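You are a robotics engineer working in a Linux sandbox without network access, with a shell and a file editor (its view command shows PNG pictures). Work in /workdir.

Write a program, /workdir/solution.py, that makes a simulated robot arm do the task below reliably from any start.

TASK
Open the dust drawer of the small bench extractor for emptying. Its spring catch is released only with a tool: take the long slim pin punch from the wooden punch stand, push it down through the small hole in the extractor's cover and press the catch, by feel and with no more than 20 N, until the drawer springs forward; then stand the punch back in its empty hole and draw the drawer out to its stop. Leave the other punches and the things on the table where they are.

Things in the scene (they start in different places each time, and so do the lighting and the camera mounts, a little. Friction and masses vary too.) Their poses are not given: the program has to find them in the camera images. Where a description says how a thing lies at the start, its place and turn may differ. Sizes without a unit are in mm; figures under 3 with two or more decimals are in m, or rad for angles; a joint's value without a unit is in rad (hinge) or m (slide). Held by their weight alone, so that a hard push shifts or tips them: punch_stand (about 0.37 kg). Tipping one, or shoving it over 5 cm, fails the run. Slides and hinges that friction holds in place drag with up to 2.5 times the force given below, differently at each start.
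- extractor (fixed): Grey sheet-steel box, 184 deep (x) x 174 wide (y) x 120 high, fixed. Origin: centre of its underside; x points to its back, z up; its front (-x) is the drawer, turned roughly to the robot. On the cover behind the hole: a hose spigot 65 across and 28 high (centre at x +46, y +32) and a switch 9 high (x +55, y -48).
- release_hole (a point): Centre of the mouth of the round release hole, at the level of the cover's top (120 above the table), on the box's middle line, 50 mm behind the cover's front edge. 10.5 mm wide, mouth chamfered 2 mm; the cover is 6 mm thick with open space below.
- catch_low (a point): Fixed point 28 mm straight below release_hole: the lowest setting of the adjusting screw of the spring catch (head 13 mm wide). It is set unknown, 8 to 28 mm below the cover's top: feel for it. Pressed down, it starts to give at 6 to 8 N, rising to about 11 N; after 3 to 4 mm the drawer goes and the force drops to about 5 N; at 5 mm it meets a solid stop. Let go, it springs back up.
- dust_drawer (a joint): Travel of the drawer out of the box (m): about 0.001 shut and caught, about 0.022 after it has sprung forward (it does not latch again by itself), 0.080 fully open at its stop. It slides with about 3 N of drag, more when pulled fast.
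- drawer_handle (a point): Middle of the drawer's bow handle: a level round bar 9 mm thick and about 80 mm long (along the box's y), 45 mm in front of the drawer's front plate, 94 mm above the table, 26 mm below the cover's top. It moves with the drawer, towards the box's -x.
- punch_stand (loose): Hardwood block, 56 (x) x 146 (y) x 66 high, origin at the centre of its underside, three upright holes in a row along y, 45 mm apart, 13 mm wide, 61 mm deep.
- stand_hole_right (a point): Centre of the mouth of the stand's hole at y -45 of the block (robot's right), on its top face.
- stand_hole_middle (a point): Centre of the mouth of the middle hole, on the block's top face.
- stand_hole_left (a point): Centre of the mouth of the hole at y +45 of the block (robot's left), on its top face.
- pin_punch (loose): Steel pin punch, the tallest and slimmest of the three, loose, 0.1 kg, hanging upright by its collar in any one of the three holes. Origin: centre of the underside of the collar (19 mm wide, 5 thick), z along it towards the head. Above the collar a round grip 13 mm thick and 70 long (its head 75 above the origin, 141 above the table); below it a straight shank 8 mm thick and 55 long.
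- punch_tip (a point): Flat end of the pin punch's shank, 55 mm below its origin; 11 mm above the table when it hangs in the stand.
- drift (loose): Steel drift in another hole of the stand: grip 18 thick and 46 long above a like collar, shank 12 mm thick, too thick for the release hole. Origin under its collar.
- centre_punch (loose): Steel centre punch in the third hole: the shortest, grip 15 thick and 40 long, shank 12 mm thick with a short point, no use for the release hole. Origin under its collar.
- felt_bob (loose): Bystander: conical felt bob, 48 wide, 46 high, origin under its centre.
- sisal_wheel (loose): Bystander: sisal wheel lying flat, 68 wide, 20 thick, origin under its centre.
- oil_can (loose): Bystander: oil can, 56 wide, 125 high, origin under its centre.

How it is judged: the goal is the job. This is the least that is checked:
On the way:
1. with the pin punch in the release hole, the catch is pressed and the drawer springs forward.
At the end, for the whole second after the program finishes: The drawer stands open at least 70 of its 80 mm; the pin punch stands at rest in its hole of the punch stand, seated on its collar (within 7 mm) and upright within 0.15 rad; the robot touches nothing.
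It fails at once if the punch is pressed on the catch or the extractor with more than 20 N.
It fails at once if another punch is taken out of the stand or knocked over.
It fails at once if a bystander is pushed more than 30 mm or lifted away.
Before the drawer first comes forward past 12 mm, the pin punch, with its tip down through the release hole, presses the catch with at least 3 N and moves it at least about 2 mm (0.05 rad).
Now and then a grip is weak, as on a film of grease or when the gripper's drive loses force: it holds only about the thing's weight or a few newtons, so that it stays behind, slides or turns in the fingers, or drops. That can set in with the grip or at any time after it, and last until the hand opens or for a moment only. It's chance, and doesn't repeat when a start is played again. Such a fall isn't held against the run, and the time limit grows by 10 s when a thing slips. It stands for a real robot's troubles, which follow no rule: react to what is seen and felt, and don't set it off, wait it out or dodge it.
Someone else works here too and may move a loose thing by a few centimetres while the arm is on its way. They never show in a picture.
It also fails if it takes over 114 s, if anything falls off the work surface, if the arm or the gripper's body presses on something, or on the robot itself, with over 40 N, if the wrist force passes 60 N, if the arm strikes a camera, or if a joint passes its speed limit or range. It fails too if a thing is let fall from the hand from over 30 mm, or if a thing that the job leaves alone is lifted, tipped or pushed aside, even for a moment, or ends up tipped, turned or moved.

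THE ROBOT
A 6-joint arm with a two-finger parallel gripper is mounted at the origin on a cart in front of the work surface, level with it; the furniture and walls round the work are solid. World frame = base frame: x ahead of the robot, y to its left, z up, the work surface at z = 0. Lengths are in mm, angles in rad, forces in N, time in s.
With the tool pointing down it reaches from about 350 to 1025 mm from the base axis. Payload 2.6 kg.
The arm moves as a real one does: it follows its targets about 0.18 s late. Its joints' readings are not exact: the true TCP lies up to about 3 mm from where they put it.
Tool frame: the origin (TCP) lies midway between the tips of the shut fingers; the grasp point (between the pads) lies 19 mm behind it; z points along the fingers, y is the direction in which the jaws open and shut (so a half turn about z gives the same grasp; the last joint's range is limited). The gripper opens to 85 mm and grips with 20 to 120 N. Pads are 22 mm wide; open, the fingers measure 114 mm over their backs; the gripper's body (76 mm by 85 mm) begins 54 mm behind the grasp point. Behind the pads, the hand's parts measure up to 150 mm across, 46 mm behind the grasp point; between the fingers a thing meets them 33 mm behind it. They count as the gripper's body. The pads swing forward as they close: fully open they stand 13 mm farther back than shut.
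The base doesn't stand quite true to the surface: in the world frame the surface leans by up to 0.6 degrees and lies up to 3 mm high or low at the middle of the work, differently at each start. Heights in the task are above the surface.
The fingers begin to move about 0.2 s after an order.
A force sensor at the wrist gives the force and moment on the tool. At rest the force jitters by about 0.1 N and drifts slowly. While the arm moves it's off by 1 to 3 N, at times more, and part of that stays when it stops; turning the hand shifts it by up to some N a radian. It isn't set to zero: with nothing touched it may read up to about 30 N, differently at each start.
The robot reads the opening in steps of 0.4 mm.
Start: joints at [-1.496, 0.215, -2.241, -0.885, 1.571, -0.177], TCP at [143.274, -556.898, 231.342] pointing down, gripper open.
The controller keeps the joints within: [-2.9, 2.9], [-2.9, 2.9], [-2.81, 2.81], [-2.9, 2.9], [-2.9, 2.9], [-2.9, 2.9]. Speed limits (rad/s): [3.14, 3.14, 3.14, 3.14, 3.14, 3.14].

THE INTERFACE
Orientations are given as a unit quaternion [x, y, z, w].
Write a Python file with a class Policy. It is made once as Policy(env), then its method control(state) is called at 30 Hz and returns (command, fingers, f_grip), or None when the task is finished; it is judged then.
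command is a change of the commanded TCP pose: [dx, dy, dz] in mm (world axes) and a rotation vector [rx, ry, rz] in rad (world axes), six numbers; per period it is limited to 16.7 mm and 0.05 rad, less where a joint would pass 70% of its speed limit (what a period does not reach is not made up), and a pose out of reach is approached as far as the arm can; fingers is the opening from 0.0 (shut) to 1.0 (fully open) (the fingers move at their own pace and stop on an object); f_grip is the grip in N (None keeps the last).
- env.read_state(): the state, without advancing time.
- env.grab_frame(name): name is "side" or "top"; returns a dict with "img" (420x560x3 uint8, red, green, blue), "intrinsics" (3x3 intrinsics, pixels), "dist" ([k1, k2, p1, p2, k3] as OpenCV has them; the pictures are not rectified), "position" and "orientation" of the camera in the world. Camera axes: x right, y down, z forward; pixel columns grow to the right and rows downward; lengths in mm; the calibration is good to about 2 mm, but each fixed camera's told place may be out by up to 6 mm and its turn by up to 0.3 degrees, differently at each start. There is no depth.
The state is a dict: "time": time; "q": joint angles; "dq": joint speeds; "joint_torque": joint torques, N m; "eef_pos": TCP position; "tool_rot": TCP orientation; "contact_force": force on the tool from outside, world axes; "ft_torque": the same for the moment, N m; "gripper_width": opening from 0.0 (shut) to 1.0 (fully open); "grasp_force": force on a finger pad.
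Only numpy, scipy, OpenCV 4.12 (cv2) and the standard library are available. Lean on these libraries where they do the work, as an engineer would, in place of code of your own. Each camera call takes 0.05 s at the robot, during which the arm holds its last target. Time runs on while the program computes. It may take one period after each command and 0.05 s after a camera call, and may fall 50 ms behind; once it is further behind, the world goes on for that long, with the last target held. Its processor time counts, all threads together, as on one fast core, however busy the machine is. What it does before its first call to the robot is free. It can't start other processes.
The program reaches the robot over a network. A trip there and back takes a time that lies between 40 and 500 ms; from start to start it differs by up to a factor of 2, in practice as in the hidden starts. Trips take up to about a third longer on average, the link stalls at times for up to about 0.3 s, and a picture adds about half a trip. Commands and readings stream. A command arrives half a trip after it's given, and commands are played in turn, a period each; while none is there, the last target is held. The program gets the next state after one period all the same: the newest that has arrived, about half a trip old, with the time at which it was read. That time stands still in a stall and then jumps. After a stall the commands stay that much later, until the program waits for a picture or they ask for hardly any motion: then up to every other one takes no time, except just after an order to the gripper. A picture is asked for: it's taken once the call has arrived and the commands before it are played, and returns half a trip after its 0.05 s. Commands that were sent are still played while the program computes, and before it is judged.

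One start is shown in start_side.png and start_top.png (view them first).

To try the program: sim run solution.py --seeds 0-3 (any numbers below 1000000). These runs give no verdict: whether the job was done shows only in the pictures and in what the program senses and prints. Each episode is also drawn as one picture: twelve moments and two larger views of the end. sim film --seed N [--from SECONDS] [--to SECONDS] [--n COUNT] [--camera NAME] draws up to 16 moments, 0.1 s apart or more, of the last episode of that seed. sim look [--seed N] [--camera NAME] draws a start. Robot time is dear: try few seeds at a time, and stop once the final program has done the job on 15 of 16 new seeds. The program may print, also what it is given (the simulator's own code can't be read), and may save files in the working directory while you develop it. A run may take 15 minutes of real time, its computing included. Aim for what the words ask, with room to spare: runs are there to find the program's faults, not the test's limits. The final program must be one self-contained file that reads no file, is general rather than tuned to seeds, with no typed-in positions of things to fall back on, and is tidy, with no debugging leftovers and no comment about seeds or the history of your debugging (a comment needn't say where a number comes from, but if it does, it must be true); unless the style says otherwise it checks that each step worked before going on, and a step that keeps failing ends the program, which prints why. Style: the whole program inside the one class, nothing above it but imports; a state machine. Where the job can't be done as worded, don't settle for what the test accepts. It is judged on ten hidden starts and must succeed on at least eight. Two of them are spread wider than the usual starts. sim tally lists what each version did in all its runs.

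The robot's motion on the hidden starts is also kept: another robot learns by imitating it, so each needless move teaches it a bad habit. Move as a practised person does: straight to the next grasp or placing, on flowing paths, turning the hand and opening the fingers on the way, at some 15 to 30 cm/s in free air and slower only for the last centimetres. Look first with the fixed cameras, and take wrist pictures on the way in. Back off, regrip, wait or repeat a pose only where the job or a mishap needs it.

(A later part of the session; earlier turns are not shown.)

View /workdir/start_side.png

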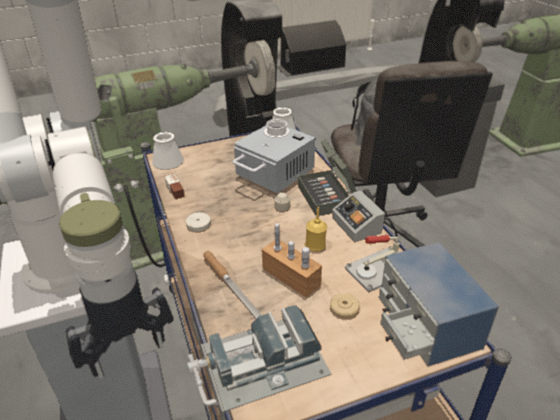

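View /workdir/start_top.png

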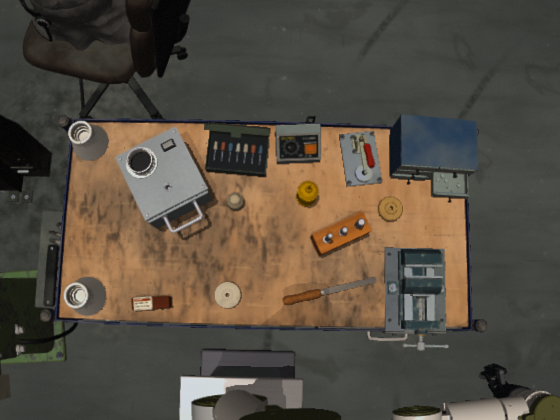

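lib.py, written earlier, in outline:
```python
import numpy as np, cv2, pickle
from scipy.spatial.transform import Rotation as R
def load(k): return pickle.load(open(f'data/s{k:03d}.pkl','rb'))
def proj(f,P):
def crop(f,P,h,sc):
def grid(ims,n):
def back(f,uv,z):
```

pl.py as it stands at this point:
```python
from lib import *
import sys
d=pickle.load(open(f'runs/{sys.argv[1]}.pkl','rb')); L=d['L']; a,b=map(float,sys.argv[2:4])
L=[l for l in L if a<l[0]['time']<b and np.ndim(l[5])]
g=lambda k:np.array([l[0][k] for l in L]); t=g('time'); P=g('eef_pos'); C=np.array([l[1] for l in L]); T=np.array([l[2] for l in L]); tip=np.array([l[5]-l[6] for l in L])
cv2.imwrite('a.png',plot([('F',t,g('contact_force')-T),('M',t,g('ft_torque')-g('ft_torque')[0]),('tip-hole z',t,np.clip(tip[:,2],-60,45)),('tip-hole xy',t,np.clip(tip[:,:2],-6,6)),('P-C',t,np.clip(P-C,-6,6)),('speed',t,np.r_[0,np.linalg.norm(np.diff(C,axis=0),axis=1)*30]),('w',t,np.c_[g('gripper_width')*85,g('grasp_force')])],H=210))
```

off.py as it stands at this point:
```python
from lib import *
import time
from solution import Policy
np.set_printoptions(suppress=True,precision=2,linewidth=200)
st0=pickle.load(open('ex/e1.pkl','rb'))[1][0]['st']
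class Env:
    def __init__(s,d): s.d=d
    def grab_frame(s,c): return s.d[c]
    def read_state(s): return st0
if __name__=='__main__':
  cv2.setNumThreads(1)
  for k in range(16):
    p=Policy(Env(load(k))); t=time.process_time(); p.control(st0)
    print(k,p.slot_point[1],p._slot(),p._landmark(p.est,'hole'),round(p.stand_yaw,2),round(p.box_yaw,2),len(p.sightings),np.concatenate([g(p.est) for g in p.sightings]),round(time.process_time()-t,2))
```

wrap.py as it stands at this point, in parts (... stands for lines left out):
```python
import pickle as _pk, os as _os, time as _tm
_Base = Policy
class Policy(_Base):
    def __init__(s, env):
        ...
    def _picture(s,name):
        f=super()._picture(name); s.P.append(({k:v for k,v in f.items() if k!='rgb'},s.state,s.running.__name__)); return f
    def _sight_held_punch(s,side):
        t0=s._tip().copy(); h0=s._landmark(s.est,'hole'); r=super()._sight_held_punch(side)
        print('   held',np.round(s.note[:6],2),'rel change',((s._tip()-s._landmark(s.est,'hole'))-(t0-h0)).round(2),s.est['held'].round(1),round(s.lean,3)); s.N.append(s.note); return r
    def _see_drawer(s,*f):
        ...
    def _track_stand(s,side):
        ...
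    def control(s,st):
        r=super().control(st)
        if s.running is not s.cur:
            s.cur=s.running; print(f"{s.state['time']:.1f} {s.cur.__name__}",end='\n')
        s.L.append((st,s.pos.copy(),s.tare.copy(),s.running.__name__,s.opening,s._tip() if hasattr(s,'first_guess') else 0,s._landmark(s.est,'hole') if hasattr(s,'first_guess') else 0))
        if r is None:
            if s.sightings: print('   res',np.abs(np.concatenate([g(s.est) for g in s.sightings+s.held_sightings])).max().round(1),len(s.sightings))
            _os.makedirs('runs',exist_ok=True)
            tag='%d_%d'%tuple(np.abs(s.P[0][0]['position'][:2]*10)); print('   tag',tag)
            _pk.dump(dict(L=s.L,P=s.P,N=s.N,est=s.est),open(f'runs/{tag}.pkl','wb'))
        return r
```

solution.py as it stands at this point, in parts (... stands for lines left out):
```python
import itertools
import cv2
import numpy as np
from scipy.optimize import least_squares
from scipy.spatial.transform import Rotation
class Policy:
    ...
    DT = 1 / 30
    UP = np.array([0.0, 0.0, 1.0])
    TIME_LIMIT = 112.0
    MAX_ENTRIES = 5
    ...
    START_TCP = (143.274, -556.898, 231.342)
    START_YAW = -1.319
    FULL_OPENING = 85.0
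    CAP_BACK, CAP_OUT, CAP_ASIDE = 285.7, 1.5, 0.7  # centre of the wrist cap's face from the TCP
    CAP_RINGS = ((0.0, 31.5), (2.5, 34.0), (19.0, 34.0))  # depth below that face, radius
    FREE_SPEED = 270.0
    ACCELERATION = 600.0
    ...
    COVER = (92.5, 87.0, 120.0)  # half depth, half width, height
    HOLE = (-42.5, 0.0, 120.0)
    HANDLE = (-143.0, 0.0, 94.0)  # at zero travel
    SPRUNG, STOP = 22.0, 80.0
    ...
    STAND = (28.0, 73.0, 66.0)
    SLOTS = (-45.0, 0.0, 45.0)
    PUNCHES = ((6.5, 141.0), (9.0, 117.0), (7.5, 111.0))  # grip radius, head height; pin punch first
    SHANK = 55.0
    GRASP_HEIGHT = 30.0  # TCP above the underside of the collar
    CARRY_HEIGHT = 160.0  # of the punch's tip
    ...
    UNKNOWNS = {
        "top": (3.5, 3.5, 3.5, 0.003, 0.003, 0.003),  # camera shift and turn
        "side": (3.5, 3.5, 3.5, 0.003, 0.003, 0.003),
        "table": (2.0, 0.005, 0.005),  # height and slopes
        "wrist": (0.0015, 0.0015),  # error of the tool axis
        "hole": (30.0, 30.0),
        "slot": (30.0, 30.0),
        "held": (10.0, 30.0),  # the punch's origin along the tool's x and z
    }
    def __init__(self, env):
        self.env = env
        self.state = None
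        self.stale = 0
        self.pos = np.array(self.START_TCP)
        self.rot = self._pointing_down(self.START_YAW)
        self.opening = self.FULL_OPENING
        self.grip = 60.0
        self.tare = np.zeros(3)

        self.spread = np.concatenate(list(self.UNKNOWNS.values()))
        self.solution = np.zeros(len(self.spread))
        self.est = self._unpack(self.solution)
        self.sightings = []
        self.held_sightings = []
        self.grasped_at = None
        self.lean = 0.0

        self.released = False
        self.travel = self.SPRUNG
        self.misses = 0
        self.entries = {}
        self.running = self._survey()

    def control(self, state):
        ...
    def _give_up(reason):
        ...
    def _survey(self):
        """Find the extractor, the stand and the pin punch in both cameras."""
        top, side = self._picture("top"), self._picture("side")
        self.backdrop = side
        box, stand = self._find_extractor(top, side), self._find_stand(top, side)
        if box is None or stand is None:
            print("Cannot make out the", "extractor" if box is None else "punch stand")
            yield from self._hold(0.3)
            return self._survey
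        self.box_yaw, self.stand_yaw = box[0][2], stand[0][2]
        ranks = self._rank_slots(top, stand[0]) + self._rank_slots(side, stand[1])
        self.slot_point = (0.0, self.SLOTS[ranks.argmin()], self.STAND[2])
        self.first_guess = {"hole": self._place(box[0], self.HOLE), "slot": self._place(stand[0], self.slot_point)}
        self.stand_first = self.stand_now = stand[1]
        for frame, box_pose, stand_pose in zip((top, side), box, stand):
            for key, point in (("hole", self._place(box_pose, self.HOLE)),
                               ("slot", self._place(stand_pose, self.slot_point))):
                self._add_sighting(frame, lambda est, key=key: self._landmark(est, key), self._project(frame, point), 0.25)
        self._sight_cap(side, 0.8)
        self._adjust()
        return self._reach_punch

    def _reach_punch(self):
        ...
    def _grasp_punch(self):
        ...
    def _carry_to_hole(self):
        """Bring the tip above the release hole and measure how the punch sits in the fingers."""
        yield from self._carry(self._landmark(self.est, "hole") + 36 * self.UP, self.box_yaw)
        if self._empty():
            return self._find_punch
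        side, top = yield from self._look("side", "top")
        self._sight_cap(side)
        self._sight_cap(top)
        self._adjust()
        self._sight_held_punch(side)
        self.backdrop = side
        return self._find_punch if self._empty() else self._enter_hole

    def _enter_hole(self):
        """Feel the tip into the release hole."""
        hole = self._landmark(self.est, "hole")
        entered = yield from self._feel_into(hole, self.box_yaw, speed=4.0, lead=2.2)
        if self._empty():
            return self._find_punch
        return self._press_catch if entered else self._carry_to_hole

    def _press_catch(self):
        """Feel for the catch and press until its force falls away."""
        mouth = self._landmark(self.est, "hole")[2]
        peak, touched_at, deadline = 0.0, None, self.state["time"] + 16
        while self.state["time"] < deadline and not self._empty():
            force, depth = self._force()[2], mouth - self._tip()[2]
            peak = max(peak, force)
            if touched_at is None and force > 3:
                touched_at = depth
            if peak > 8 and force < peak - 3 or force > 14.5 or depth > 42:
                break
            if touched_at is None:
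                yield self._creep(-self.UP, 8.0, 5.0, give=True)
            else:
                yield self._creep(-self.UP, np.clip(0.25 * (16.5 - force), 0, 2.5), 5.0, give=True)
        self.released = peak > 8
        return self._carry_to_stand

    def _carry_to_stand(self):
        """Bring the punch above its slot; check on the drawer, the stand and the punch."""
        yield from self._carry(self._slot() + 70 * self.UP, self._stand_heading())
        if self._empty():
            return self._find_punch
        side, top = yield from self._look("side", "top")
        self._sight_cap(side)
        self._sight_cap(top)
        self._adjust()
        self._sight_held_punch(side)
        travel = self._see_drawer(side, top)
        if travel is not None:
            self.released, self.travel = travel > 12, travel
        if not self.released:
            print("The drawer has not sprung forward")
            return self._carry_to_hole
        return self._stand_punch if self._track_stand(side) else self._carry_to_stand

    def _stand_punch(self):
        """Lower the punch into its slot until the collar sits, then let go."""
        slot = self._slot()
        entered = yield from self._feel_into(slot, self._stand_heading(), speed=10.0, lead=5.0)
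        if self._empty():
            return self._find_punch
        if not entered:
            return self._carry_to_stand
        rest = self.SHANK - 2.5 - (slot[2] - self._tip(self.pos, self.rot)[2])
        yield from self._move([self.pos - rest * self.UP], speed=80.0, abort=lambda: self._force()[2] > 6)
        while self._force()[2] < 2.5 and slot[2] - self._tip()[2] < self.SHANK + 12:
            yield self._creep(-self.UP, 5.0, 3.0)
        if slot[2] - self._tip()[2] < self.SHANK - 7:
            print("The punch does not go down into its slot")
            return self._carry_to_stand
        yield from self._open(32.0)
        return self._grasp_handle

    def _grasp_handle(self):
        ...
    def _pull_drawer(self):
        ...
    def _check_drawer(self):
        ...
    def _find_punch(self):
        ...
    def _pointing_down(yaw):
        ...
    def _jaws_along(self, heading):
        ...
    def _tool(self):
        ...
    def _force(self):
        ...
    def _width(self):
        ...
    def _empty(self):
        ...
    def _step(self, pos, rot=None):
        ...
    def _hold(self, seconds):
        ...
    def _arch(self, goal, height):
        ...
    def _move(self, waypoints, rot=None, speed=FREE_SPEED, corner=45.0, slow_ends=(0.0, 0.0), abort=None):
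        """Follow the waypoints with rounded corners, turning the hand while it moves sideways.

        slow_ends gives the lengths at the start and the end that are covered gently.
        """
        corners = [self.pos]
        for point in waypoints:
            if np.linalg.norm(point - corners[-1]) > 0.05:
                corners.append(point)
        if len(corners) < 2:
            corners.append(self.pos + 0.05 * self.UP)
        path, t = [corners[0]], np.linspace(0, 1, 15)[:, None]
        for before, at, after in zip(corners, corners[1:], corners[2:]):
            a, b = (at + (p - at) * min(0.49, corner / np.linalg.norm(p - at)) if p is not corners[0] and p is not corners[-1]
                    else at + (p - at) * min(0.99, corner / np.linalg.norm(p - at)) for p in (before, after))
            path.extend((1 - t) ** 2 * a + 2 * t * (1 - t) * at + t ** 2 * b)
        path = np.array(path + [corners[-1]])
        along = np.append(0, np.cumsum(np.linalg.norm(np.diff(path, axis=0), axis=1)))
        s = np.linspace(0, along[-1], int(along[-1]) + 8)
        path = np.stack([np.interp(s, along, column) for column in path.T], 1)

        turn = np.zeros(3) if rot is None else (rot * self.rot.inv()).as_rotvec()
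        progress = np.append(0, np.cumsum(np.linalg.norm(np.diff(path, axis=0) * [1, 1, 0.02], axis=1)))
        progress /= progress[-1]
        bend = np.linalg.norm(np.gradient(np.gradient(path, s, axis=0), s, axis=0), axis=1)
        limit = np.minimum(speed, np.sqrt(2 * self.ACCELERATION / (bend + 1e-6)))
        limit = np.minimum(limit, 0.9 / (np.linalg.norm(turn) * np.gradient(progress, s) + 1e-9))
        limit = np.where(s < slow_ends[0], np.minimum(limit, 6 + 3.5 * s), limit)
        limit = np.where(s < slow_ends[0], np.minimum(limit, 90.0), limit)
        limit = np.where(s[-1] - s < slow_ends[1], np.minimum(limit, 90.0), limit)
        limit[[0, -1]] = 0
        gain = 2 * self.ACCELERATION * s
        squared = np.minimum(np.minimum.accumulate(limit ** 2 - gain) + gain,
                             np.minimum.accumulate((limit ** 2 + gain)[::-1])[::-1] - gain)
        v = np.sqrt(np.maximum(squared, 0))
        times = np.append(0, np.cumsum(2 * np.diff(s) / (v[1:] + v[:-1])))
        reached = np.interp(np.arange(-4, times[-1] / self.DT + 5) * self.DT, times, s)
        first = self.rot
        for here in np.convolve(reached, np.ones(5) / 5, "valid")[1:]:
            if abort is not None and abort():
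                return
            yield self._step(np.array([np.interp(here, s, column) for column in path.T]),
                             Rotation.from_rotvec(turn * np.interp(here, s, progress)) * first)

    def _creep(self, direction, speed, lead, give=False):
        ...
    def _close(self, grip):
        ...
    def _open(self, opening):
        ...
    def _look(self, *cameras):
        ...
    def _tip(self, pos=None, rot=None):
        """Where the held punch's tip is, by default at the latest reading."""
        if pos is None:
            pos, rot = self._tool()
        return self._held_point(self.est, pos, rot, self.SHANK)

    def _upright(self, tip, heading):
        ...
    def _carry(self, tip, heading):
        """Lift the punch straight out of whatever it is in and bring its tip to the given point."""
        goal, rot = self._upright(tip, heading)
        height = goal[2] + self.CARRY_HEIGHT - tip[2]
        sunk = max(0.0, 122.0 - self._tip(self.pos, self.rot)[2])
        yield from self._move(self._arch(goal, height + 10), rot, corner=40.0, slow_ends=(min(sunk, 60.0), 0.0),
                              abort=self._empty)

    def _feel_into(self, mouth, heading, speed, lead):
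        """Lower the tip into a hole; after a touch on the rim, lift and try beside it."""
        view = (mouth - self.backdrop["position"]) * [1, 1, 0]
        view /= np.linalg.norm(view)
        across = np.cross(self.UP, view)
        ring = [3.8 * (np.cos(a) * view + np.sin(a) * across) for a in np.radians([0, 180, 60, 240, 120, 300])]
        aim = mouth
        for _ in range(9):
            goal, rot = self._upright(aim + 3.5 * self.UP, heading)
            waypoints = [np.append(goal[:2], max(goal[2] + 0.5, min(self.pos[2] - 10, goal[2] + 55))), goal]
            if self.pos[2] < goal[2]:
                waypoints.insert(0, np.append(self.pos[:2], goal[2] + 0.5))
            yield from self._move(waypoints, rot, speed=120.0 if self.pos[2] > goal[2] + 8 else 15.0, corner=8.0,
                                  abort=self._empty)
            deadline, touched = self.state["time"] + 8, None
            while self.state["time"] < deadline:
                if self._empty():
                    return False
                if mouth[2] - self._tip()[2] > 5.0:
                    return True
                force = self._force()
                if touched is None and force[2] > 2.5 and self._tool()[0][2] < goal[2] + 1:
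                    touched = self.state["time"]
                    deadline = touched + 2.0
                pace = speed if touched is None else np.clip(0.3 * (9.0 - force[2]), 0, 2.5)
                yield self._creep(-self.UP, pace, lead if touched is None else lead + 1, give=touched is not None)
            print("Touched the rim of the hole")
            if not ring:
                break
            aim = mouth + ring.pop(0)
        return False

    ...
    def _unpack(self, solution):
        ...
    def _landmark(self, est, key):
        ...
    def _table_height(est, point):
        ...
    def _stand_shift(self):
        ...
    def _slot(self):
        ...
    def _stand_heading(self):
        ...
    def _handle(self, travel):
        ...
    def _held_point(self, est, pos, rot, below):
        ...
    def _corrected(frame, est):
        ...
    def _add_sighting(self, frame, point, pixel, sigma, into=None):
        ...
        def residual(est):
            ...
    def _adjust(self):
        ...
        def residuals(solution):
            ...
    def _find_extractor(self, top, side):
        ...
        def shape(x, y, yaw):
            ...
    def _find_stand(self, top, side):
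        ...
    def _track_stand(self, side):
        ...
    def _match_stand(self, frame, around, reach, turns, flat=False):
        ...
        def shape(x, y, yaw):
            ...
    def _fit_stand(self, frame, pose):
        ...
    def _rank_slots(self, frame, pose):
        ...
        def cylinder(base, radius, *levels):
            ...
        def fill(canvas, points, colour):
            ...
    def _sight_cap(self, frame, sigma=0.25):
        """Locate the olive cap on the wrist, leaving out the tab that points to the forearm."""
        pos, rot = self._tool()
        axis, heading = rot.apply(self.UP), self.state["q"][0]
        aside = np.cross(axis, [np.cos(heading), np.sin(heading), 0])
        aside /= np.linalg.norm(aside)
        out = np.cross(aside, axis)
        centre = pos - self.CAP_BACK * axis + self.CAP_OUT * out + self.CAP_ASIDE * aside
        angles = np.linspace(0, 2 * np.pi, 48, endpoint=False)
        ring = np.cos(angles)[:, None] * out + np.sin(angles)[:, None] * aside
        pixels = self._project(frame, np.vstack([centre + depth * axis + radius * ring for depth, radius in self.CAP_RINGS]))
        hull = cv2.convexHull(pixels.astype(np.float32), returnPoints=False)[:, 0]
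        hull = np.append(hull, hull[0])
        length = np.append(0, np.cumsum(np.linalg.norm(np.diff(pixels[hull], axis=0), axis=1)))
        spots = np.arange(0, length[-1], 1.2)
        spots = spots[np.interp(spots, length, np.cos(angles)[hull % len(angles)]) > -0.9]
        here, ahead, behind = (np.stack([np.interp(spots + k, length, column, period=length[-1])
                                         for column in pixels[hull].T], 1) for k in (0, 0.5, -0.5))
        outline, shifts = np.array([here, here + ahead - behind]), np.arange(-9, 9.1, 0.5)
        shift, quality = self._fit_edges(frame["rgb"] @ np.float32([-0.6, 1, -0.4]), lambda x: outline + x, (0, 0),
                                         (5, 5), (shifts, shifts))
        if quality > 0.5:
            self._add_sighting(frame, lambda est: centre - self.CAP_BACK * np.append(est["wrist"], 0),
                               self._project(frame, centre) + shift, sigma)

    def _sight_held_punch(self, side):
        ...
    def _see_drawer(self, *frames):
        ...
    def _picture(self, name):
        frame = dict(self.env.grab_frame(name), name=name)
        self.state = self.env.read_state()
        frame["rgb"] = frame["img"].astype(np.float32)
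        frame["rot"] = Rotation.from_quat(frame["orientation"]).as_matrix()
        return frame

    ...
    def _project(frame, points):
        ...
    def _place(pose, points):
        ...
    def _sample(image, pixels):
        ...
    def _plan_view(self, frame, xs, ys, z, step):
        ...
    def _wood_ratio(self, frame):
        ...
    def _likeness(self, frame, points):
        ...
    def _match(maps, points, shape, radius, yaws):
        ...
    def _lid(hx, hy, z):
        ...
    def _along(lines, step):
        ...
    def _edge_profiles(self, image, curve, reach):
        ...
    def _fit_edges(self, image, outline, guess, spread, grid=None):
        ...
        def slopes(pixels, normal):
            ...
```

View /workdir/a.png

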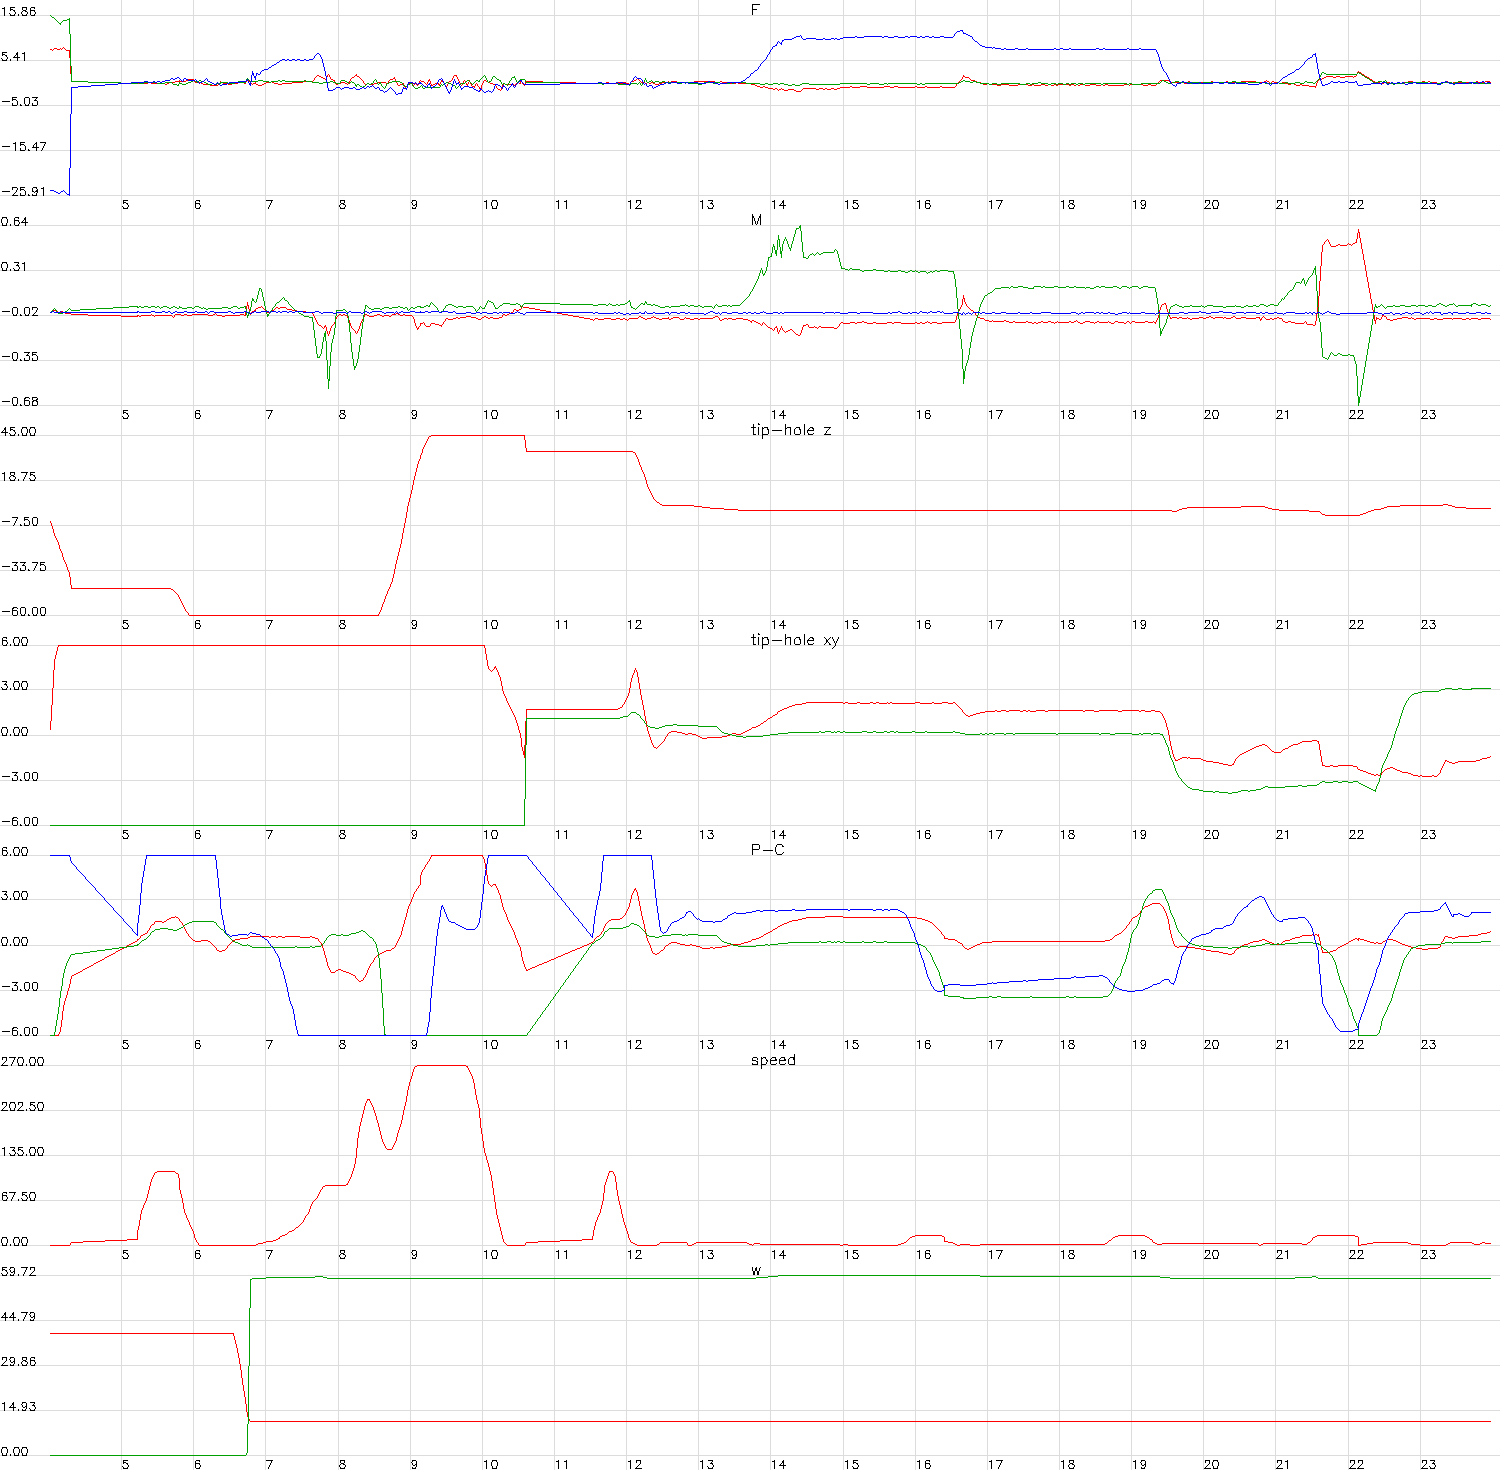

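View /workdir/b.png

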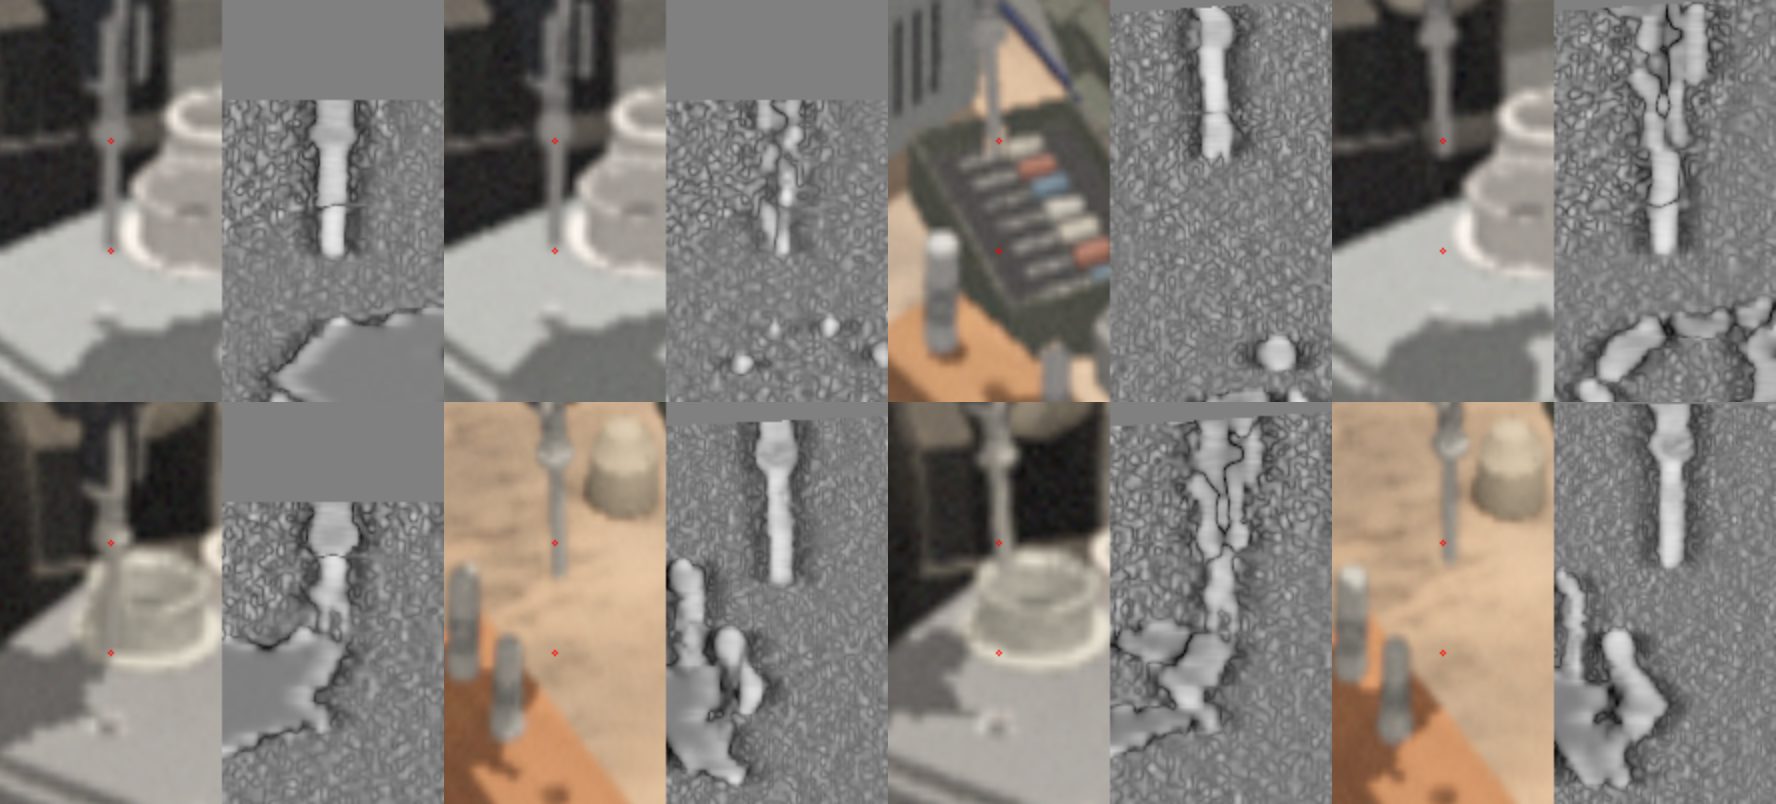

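```bash
cd /workdir; cat > t9.py <<'EOF'
from lib import *
from scipy.optimize import least_squares
np.set_printoptions(suppress=True,precision=3,linewidth=200)
G=pickle.load(open('ex/G.pkl','rb'))
exec(open('t7.py').read().split("def fk")[1].split("for sg")[0].join(["def fk",""]))
d=pickle.load(open('runs/3534_532.pkl','rb'))
for f,st,n in d['P'][:8]: print(f['name'],n,st['time'],st['eef_pos'],np.abs(st['dq']).max())
L=[l for l in d['L'] if 4.5<l[0]['time']<13]
def ik(p,q):
    def r(x):
        P,z,_=fk(np.r_[x,0],G); return np.r_[P-p,z[:2]*300]
    return least_squares(r,q[:5]).x
t=np.array([l[0]['time'] for l in L]); Q=np.array([l[0]['q'][:4] for l in L]); QC=np.array([ik(l[1],l[0]['q'])[:4] for l in L]); T=np.array([l[0]['joint_torque'][:4] for l in L])
Z=np.array([R.from_quat(l[0]['tool_rot']).apply([0,0,1])[:2] for l in L])
m=(t<9.2)
cv2.imwrite('a.png',plot([('q%d'%i,t[m],np.c_[Q[m,i],QC[m,i]]) for i in (1,2,3)]+[('tilt',t,Z*1000),('xy',t,np.clip([l[0]['eef_pos'][:2]-l[1][:2] for l in L],-5,5))]))
L=[l for l in d['L'] if 13<l[0]['time']<40]
for l in L[::6][:75]: print(l[0]['time'],(l[5]-l[6]).round(1),(l[0]['contact_force']-l[2]).round(1),(l[0]['eef_pos']-l[1]).round(1))
EOF
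python3 t9.py; python3 pl.py 3534_532 12 40; mv a.png b.png; python3 t9.py >/dev/null
```

View /workdir/a.png

```text
top _survey 0.2667 [ 142.91  -552.086  224.034] 0.008329479294802626
side _survey 0.7083 [ 142.927 -552.106  224.082] 0.0021673586376787053
side _reach_punch 4.7417 [ 638.061 -129.929  162.561] 0.0029459573209363594
top _reach_punch 5.1833 [ 637.416 -129.479  161.589] 0.004639153916403452
side _carry_to_hole 11.1083 [619.462 208.311 242.84 ] 0.003066809920435575
top _carry_to_hole 11.5167 [619.426 208.798 242.728] 0.0008746286907941605
side _carry_to_hole 40.3083 [617.911 207.629 243.866] 0.005847673936589976
top _carry_to_hole 40.75 [617.76  207.578 243.202] 0.0009939174065274922
13.025 [-0.2  0.6  3. ] [ 0.4 -0.3 -0. ] [-0.2  0.6  1.7]
13.2417 [-0.2  0.6  2.1] [0.3 0.3 0.1] [-0.2  0.6  1.6]
13.4083 [-0.   0.1  1.7] [0.2 0.  0.1] [-0.   0.1  2. ]
13.65 [ 0.2 -0.2  1.1] [-0.   0.1  1. ] [ 0.2 -0.1  2.1]
13.8083 [ 0.6 -0.1  1. ] [-0.7 -0.1  3.3] [ 0.5 -0.   2.3]
14.0417 [1.3 0.  0.8] [-1.5 -0.1  8.5] [1.  0.  2.3]
14.2 [1.8 0.1 0.8] [-1.6 -0.2 10.2] [1.4 0.1 2.3]
14.4167 [2.  0.2 0.8] [-2.  -0.2 11. ] [1.7 0.2 2.3]
14.6417 [2.2 0.2 0.9] [-1.3 -0.3 10.3] [1.9 0.2 2.4]
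14.85 [2.2 0.2 0.9] [-1.3 -0.3 10.3] [1.9 0.2 2.3]
15.0417 [2.1 0.2 0.9] [-1.  -0.1 10.6] [1.9 0.2 2.4]
15.2083 [2.1 0.2 0.9] [-1.  -0.1 10.6] [1.9 0.2 2.4]
15.4333 [2.1 0.2 0.9] [-0.9 -0.1 10.8] [1.8 0.2 2.3]
15.6333 [2.1 0.2 0.8] [-0.8 -0.1 10.7] [1.8 0.2 2.3]
15.8417 [2.1 0.2 0.9] [-0.9 -0.  10.7] [1.8 0.2 2.2]
16.0417 [2.1 0.2 0.9] [-0.9 -0.2 10.7] [ 1.8  0.1 -0.1]
16.2417 [2.1 0.2 0.9] [-0.9 -0.1 10.8] [ 1.4 -0.9 -2.8]
16.4 [2.1 0.2 0.9] [-0.9 -0.1 10.7] [ 0.5 -3.2 -2.8]
16.65 [1.7 0.1 0.8] [ 1.2  0.4 12.2] [ 0.  -3.5 -2.7]
16.8083 [1.4 0.  0.8] [ 0.6  0.3 10.2] [-0.1 -3.6 -2.7]
17.0417 [1.6 0.1 0.9] [-0.4 -0.2  8.3] [ 0.2 -3.5 -2.6]
17.2417 [1.6 0.1 0.9] [-0.3 -0.   8. ] [ 0.2 -3.5 -2.5]
17.4333 [1.6 0.1 0.9] [-0.4 -0.1  7.8] [ 0.2 -3.5 -2.4]
17.6333 [1.6 0.1 0.9] [-0.3 -0.1  7.8] [ 0.2 -3.5 -2.4]
17.8167 [1.6 0.1 0.9] [-0.5 -0.1  8. ] [ 0.2 -3.5 -2.3]
18.025 [1.6 0.1 0.9] [-0.3 -0.1  8. ] [ 0.2 -3.5 -2.2]
18.2333 [1.6 0.1 0.9] [-0.4 -0.2  7.9] [ 0.2 -3.5 -2.2]
18.375 [1.6 0.1 0.9] [-0.5 -0.   8. ] [ 0.2 -3.5 -2.1]
18.6167 [1.6 0.1 0.9] [-0.5 -0.1  8. ] [ 0.3 -3.5 -2.1]
18.8417 [1.6 0.1 0.9] [-0.5 -0.1  7.8] [ 0.8 -2.  -3. ]
19.0167 [1.6 0.1 0.9] [-0.4 -0.2  7.9] [ 1.8  0.8 -3.1]
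19.25 [1.6 0.1 0.9] [-0.4 -0.1  7.9] [ 2.7  3.4 -2.8]
19.4333 [1.4 0.  1. ] [0.7 0.7 3.5] [ 2.6  3.6 -2.4]
19.6417 [-1.7 -2.6  1.2] [ 0.2  0.5 -0. ] [-0.2  1.  -1.8]
19.8167 [-1.5 -3.6  2.7] [0.1 0.  0.2] [-0.2  0.1  0.3]
20.05 [-1.7 -3.8  2.7] [ 0.2  0.1 -0.1] [-0.4 -0.1  0.8]
20.25 [-1.9 -3.9  2.5] [0.2 0.2 0. ] [-0.5 -0.2  1.1]
20.4417 [-1.7 -3.8  2.7] [0.3 0.4 0.1] [-0.4 -0.2  1.8]
20.625 [-1.  -3.8  3.1] [ 0.4  0.2 -0.2] [ 0.1 -0.1  2.7]
20.825 [-0.6 -3.5  3.3] [0.1 0.1 0.2] [0.4 0.1 3.2]
21.025 [-1.2 -3.5  1.3] [ 0.1  0.3 -0.1] [0.  0.1 1.6]
21.25 [-0.7 -3.4  0.9] [-0.1  0.   2.6] [0.5 0.1 1.8]
21.4417 [-0.4 -3.4  0.7] [-0.5  0.1  5.5] [0.6 0.2 1.6]
21.5833 [-0.4 -3.3  0.4] [0.9 0.8 2.6] [ 0.7  0.  -0.9]
21.8333 [-2.1 -3.1 -1.8] [1.5 2.2 0.1] [-0.3 -1.5 -5.5]
22.0417 [-2.1 -3.1 -1.8] [1.5 2.1 0.2] [ 0.3 -4.4 -5.8]
22.15 [-2.3 -3.2 -1.8] [ 2.8  2.5 -0.5] [ 0.4 -6.1 -5.3]
22.4333 [-2.7 -3.   1.8] [ 0.3  0.3 -0.1] [ 0.1 -5.8 -1.3]
22.6333 [-2.2 -0.3  3.3] [-0.1 -0.3 -0.1] [ 0.3 -3.2  1. ]
22.85 [-2.6  2.5  3.8] [ 0.4  0.3 -0.1] [-0.1 -0.4  2.2]
23.0417 [-2.8  2.9  3.7] [0.4 0.1 0. ] [-0.3 -0.   2.2]
23.2417 [-2.7  2.9  3.8] [ 0.1 -0.1 -0.2] [-0.2  0.   2.3]
23.45 [-1.9  3.   3.2] [-0.   0.1 -0.2] [0.4 0.1 1.9]
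23.65 [-1.8  3.1  2.4] [ 0.1 -0.1 -0.1] [0.6 0.2 1.9]
23.8083 [-1.7  3.1  2.2] [0.2 0.1 0.1] [0.7 0.2 2.2]
24.0333 [-1.3  3.2  1.7] [ 0.1 -0.  -0.1] [1.  0.3 2.2]
24.0583 [-1.3  3.2  1.6] [ 0.2  0.1 -0.1] [1.  0.3 2.2]
24.4417 [-1.3  3.1  1.1] [-0.6 -0.3  6.5] [0.9 0.2 1.8]
24.65 [-1.2  3.1  1. ] [-1.3 -0.4  9. ] [1.  0.2 1.9]
24.8417 [-1.   3.2  1. ] [-1.1 -0.3  9.6] [1.2 0.2 1.8]
25.0083 [-0.9  3.2  1. ] [-1.8 -0.5 10.1] [1.3 0.3 1.8]
25.2417 [-0.9  3.2  1. ] [-1.2 -0.4  9.6] [1.4 0.3 1.8]
25.425 [-0.8  3.2  1. ] [-1.3 -0.4  9.3] [1.4 0.3 1.9]
25.6 [-0.8  3.2  1. ] [-1.3 -0.5  9.5] [1.5 0.3 1.8]
25.7833 [-0.9  3.2  1. ] [-1.  -0.2  9.6] [1.5 0.3 1.8]
26.025 [-0.9  3.2  1. ] [-0.9 -0.2  9.8] [1.4 0.3 1.8]
26.2417 [-0.9  3.2  1. ] [-0.8 -0.2  9.9] [1.4 0.3 1.8]
26.425 [-0.9  3.2  1. ] [-0.7 -0.3  9.7] [1.4 0.4 0.4]
26.625 [-0.9  3.2  1. ] [-0.6 -0.4  9.9] [ 0.5  1.3 -2.2]
26.85 [-0.9  3.2  1. ] [-0.8 -0.2  9.9] [-1.4  3.4 -3. ]
26.9167 [-0.9  3.2  1. ] [-0.7 -0.2  9.8] [-3.3  5.5 -2.8]
27.25 [-1.3  3.2  0.9] [ 0.7 -0.1 12.5] [-3.9  6.  -2.6]
27.4417 [-1.2  3.1  1. ] [-0.1  0.  11.8] [-3.8  6.  -2.5]
27.6167 [-0.7  2.5  1. ] [-0.6  1.6  9.1] [-3.2  5.2 -2.5]
27.8417 [-0.2  1.1  0.9] [-0.4  1.6  6.5] [-2.6  3.8 -2.4]
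```

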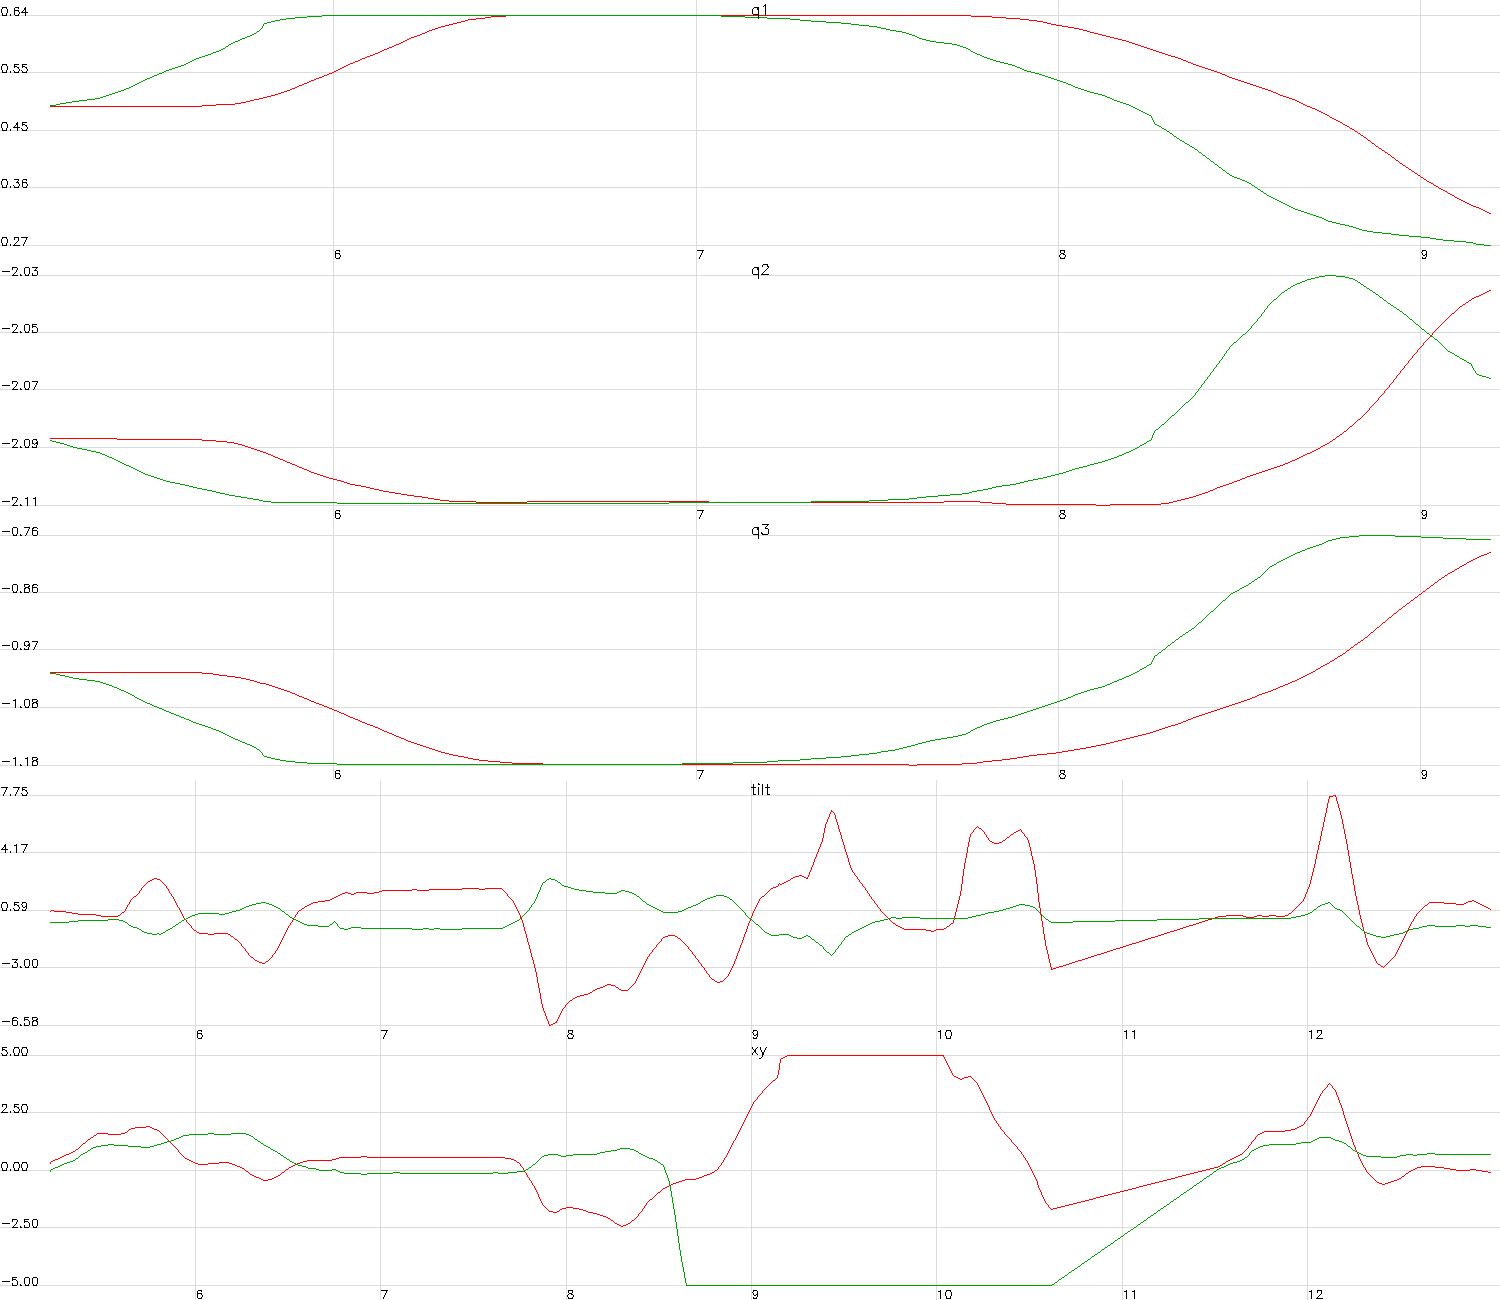

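```bash
cd /workdir; cat > ed.py <<'EOF'
import re
def sub(old,new,path='/workdir/solution.py',n=1):
    s=open(path).read(); assert s.count(old)==n,(s.count(old),old); open(path,'w').write(s.replace(old,new))
def meth(name,new,path='/workdir/solution.py'):
    s=open(path).read()
    m=re.search(r'    def %s\(.*?(?=\n    (def |@|# ---)|\Z)'%name,s,re.S); assert m,name
    open(path,'w').write(s[:m.start()]+new.strip('\n')+'\n'+s[m.end():])
EOF
cat > e.py <<'EOF'
from ed import *
meth('_sight_held_punch','''
    def _sight_held_punch(self, side, backdrop):
        """Locate the held punch against an earlier picture without it, and notice if it has slipped."""
        pos, rot = side["tool"]
        camera = self._corrected(side, self.est)
        origin = self._held_point(self.est, pos, rot, 0.0)
        down = self._held_point(self.est, pos, rot, 1.0) - origin
        across = np.cross(down, origin - camera["position"])
        across /= np.linalg.norm(across)
        rows, columns = np.mgrid[-70:121:1.0, -50:51:1.0]
        points = origin + rows[..., None] * down + columns[..., None] * across
        pixels = self._project(camera, points)
        now, before = self._sample(side["rgb"], pixels), self._sample(backdrop["rgb"], pixels)
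        before *= np.median((now + 1) / (before + 1))

        # Each pixel is a mix of steel and backdrop. Fingers and broad shadows tell nothing.
        clear = (points - pos) @ rot.apply(self.UP) > 9
        darker = np.uint8(now.sum(2) < 0.85 * before.sum(2) - 10)
        shadow = cv2.dilate(cv2.morphologyEx(darker, cv2.MORPH_OPEN, np.ones((5, 21))), np.ones((9, 9))) > 0
        steel = np.median(now[clear & (abs(columns) <= 2) & (rows < 20)], 0)
        contrast = ((steel - before) ** 2).sum(2)
        weight = (clear & ~shadow) / (contrast + 45.0 ** 2)
        agreement = np.float32(weight * np.clip(((now - before) * (steel - before)).sum(2), 0, 1.2 * contrast))
        expected = np.float32(weight * contrast)

        y, x = np.mgrid[-66:67:1.0, -30:31:1.0]
        tilts = np.radians(np.arange(-15, 16, 2.5))
        scores = []
        for tilt in tilts:
            s, off = y * np.cos(tilt) + x * np.sin(tilt), abs(x * np.cos(tilt) - y * np.sin(tilt))
            outside = np.minimum(np.maximum(off - np.where(s < 0, 6.5, 4.0), s - self.SHANK - 2),
                                 np.maximum(off - 9.5, abs(s + 2.5) - 7 * np.sqrt(np.clip(1.15 - (off / 9.5) ** 2, 0, 1))))
            cover = cv2.GaussianBlur(np.float32(np.clip(0.5 - outside, 0, 1)), (0, 0), 2.2)
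            scores.append(cv2.filter2D(agreement, -1, 2 * cover, borderType=cv2.BORDER_CONSTANT)
                          - cv2.filter2D(expected, -1, cover ** 2, borderType=cv2.BORDER_CONSTANT))
        scores = np.array(scores)
        protrusion = self.est["held"][1] + rows
        anywhere = scores * ((protrusion > -14) & (protrusion < 45) & (rows > -50) & (abs(columns) < 22))
        in_place = scores * ((tilts[:, None, None] == 0) & (abs(rows) <= 2) & (abs(columns) <= 4))
        slipped = anywhere.max() > 1.06 * in_place.max() + 12
        k, i, j = np.unravel_index((anywhere if slipped else in_place).argmax(), scores.shape)
        left, best, right = scores[k, i, j - 1:j + 2]
        self.note = (slipped, in_place.max(), anywhere.max(), rows[i, j], columns[i, j], tilts[k], now, agreement-expected/2, steel)
        if best < 30:
            return
        found = points[i, j] + across * np.clip(0.5 * (left - right) / min(left - 2 * best + right, -1e-6), -1, 1)
        if slipped:
            print("The punch has slipped in the fingers")
            self.grasped_at, self.held_sightings = None, []
            seen_share = rot.apply([1, 0, 0]) @ across
            self.lean += tilts[k] * seen_share / (seen_share ** 2 + 0.03)
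        middle = found + 20 * (np.cos(tilts[k]) * down + np.sin(tilts[k]) * across)
        self._add_sighting(side, lambda est: self._held_point(est, pos, rot, 20.0), self._project(camera, middle),
                           np.array([0.2, 0.8]), self.held_sightings)
        self._adjust()
''')
sub('''        self.backdrop = side
        box,''','''        self.first_view = side
        box,''')
sub('''        self._sight_held_punch(side)
        self.backdrop = side
''','''        self._sight_held_punch(side, self.first_view)
        self.empty_slot_view = side
''')
sub('''        self._sight_held_punch(side)
''','''        self._sight_held_punch(side, self.empty_slot_view)
''')
sub('''        frame["rgb"] = frame''','''        frame["tool"], frame["base_turn"] = self._tool(), self.state["q"][0]
        frame["rgb"] = frame''')
sub('''        pos, rot = self._tool()
        axis, heading = rot.apply(self.UP), self.state["q"][0]''','''        pos, rot = frame["tool"]
        axis, heading = rot.apply(self.UP), frame["base_turn"]''')
meth('_feel_into','''
    def _feel_into(self, mouth, heading, speed, lead):
        """Lower the tip into a hole; after landing on the rim, lift and try beside it."""
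        view = (mouth - self.first_view["position"]) * [1, 1, 0]
        view /= np.linalg.norm(view)
        across = np.cross(self.UP, view)
        ring = [3.0 * (np.cos(a) * view + np.sin(a) * across) for a in np.radians([180, 0, 120, 300, 60, 240])]
        for offset in [np.zeros(3)] + ring:
            goal, rot = self._upright(mouth + offset + 3.0 * self.UP, heading)
            lined_up = goal + 0.6 * (self.pos[2] - goal[2]) * self.UP
            yield from self._move([lined_up, goal], rot, speed=min(100.0, 2 * (self.pos[2] - goal[2])), corner=8.0,
                                  abort=self._empty)
            deadline, touched = self.state["time"] + 8, False
            while self.state["time"] < deadline:
                if self._empty():
                    return False
                if mouth[2] - self._tip()[2] > 5.0:
                    return True
                force = self._force()[2]
                if not touched and force > 2.5:
                    touched, deadline = True, self.state["time"] + 1.5
                yield self._creep(-self.UP, np.clip(0.3 * (9 - force), 0, 2.5) if touched else speed, lead, give=touched)
            print("Landed on the rim of the hole")
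            yield from self._move([self.pos + 11 * self.UP], speed=25.0)
            yield from self._hold(0.2)
        return False
''')
sub("np.minimum(limit, 90.0), limit)\n        limit = np.where(s[-1]","np.minimum(limit, 60.0), limit)\n        limit = np.where(s[-1]")
sub("        self.env = env\n","        cv2.setNumThreads(1)\n        self.env = env\n")
sub("def _sight_held_punch(s,side):","def _sight_held_punch(s,side,b):",'wrap.py')
sub("_sight_held_punch(side)","_sight_held_punch(side,b)",'wrap.py')
sub("if k!='rgb'}","if k not in ('rgb','tool')}",'wrap.py')
sub("est=s.est)","est=s.est,grasp=getattr(s,'G',None),truth=getattr(s,'truth',None))",'wrap.py')
sub("        s.L.append(","        if s.grasped_at is not None: s.G=(s.grasped_at[0],s.grasped_at[1].as_quat(),s.grasped_at[2])\n        s.L.append(",'wrap.py')
EOF
python3 e.py
cat > rep.py <<'EOF'
from lib import *
import copy,sys,io,contextlib
from solution import Policy
np.set_printoptions(suppress=True,precision=2,linewidth=200)
class Env:
    def __init__(s,P): s.P=P; s.i=-1
    def grab_frame(s,c): s.i+=1; f=s.P[s.i][0]; assert f['name']==c; return f
    def read_state(s): return s.P[s.i][1]
def replay(tag,cls=Policy):
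    d=pickle.load(open(f'runs/{tag}.pkl','rb')); env=Env(d['P']); p=cls(env); p.control(d['P'][0][1])
    side,top=p._picture('side'),p._picture('top'); p._sight_cap(side); p._sight_cap(top); p._adjust(); p._track_stand(side)
    st=[l[0] for l in d['L'] if l[3]=='_carry_to_hole'][0]
    p.grasped_at=(st['eef_pos'],R.from_quat(st['tool_rot']),p._stand_shift()); p._adjust()
    side,top=p._picture('side'),p._picture('top'); p._sight_cap(side); p._sight_cap(top); p._adjust()
    return p,d,side
def test(p,side,back):
    out=[]
    for dz,tilt in ((0,0),(-6,0),(-20,0),(-35,0),(8,0),(0,.15),(-15,-.15)):
        q=copy.copy(p); q.held_sightings=[]; q.est=dict(p.est); q.est['held']=p.est['held']+[0,dz]; q.lean=tilt
        with contextlib.redirect_stdout(io.StringIO()): q._sight_held_punch(side,back)
        n=q.note; out.append(f"{'S' if n[0] else '-'} {n[1]:.0f}/{n[2]:.0f} z{q.est['held'][1]-p.est['held'][1]:.0f} x{q.est['held'][0]-p.est['held'][0]:.1f} t{q.lean:.2f}")
        if dz==0 and tilt==0: ims.append(cv2.resize(np.hstack([n[6].astype(np.uint8)[...,::-1],cv2.cvtColor(np.clip(n[7]*200+128,0,255).astype(np.uint8),cv2.COLOR_GRAY2BGR)]),None,fx=1.5,fy=1.5))
    print(' | '.join(out))
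ims=[]
if __name__=='__main__':
  for tag in sys.argv[1:]:
    p,d,side=replay(tag); print(tag); test(p,side,p.first_view)
    k=[i for i,x in enumerate(d['P']) if x[2]=='_carry_to_stand']
    if k: p.env.i=k[0]-1; s2=p._picture('side'); p._sight_cap(s2); p._adjust(); test(p,s2,side)
  cv2.imwrite('a.png',grid(ims,6))
EOF
python3 rep.py 3534_532 3644_554
```

View /workdir/a.png

```text
3534_532
- 485/485 z-0 x0.2 t0.00 | - 479/486 z-1 x0.1 t0.00 | S 426/522 z-2 x1.5 t-0.06 | S 373/536 z-2 x1.5 t-0.06 | S 428/487 z-2 x0.5 t0.00 | S 389/467 z-1 x1.4 t-0.05 | S 415/532 z-2 x1.0 t-0.03
- 470/470 z-0 x-0.1 t0.00 | - 457/467 z-1 x-0.2 t0.00 | S 289/427 z-2 x-0.3 t0.00 | S 194/344 z-3 x-0.3 t0.00 | - 439/472 z1 x0.2 t0.00 | - 412/447 z0 x-1.3 t0.15 | S 330/489 z1 x0.3 t-0.02
3644_554
- 417/420 z-0 x0.1 t0.00 | - 405/425 z-1 x0.1 t0.00 | S 337/425 z0 x0.2 t-0.05 | S 314/420 z0 x0.1 t-0.05 | - 392/418 z1 x0.1 t0.00 | S 351/409 z1 x0.5 t-0.06 | S 341/437 z-1 x0.4 t-0.05
- 228/235 z-0 x-0.3 t0.00 | - 228/228 z-1 x-0.6 t0.00 | - 169/189 z-1 x-1.2 t0.00 | - 83/91 z-1 x-1.9 t0.00 | S 210/251 z-6 x-0.6 t0.00 | S 185/238 z-7 x-0.5 t-0.01 | S 205/245 z0 x-0.3 t-0.01
```

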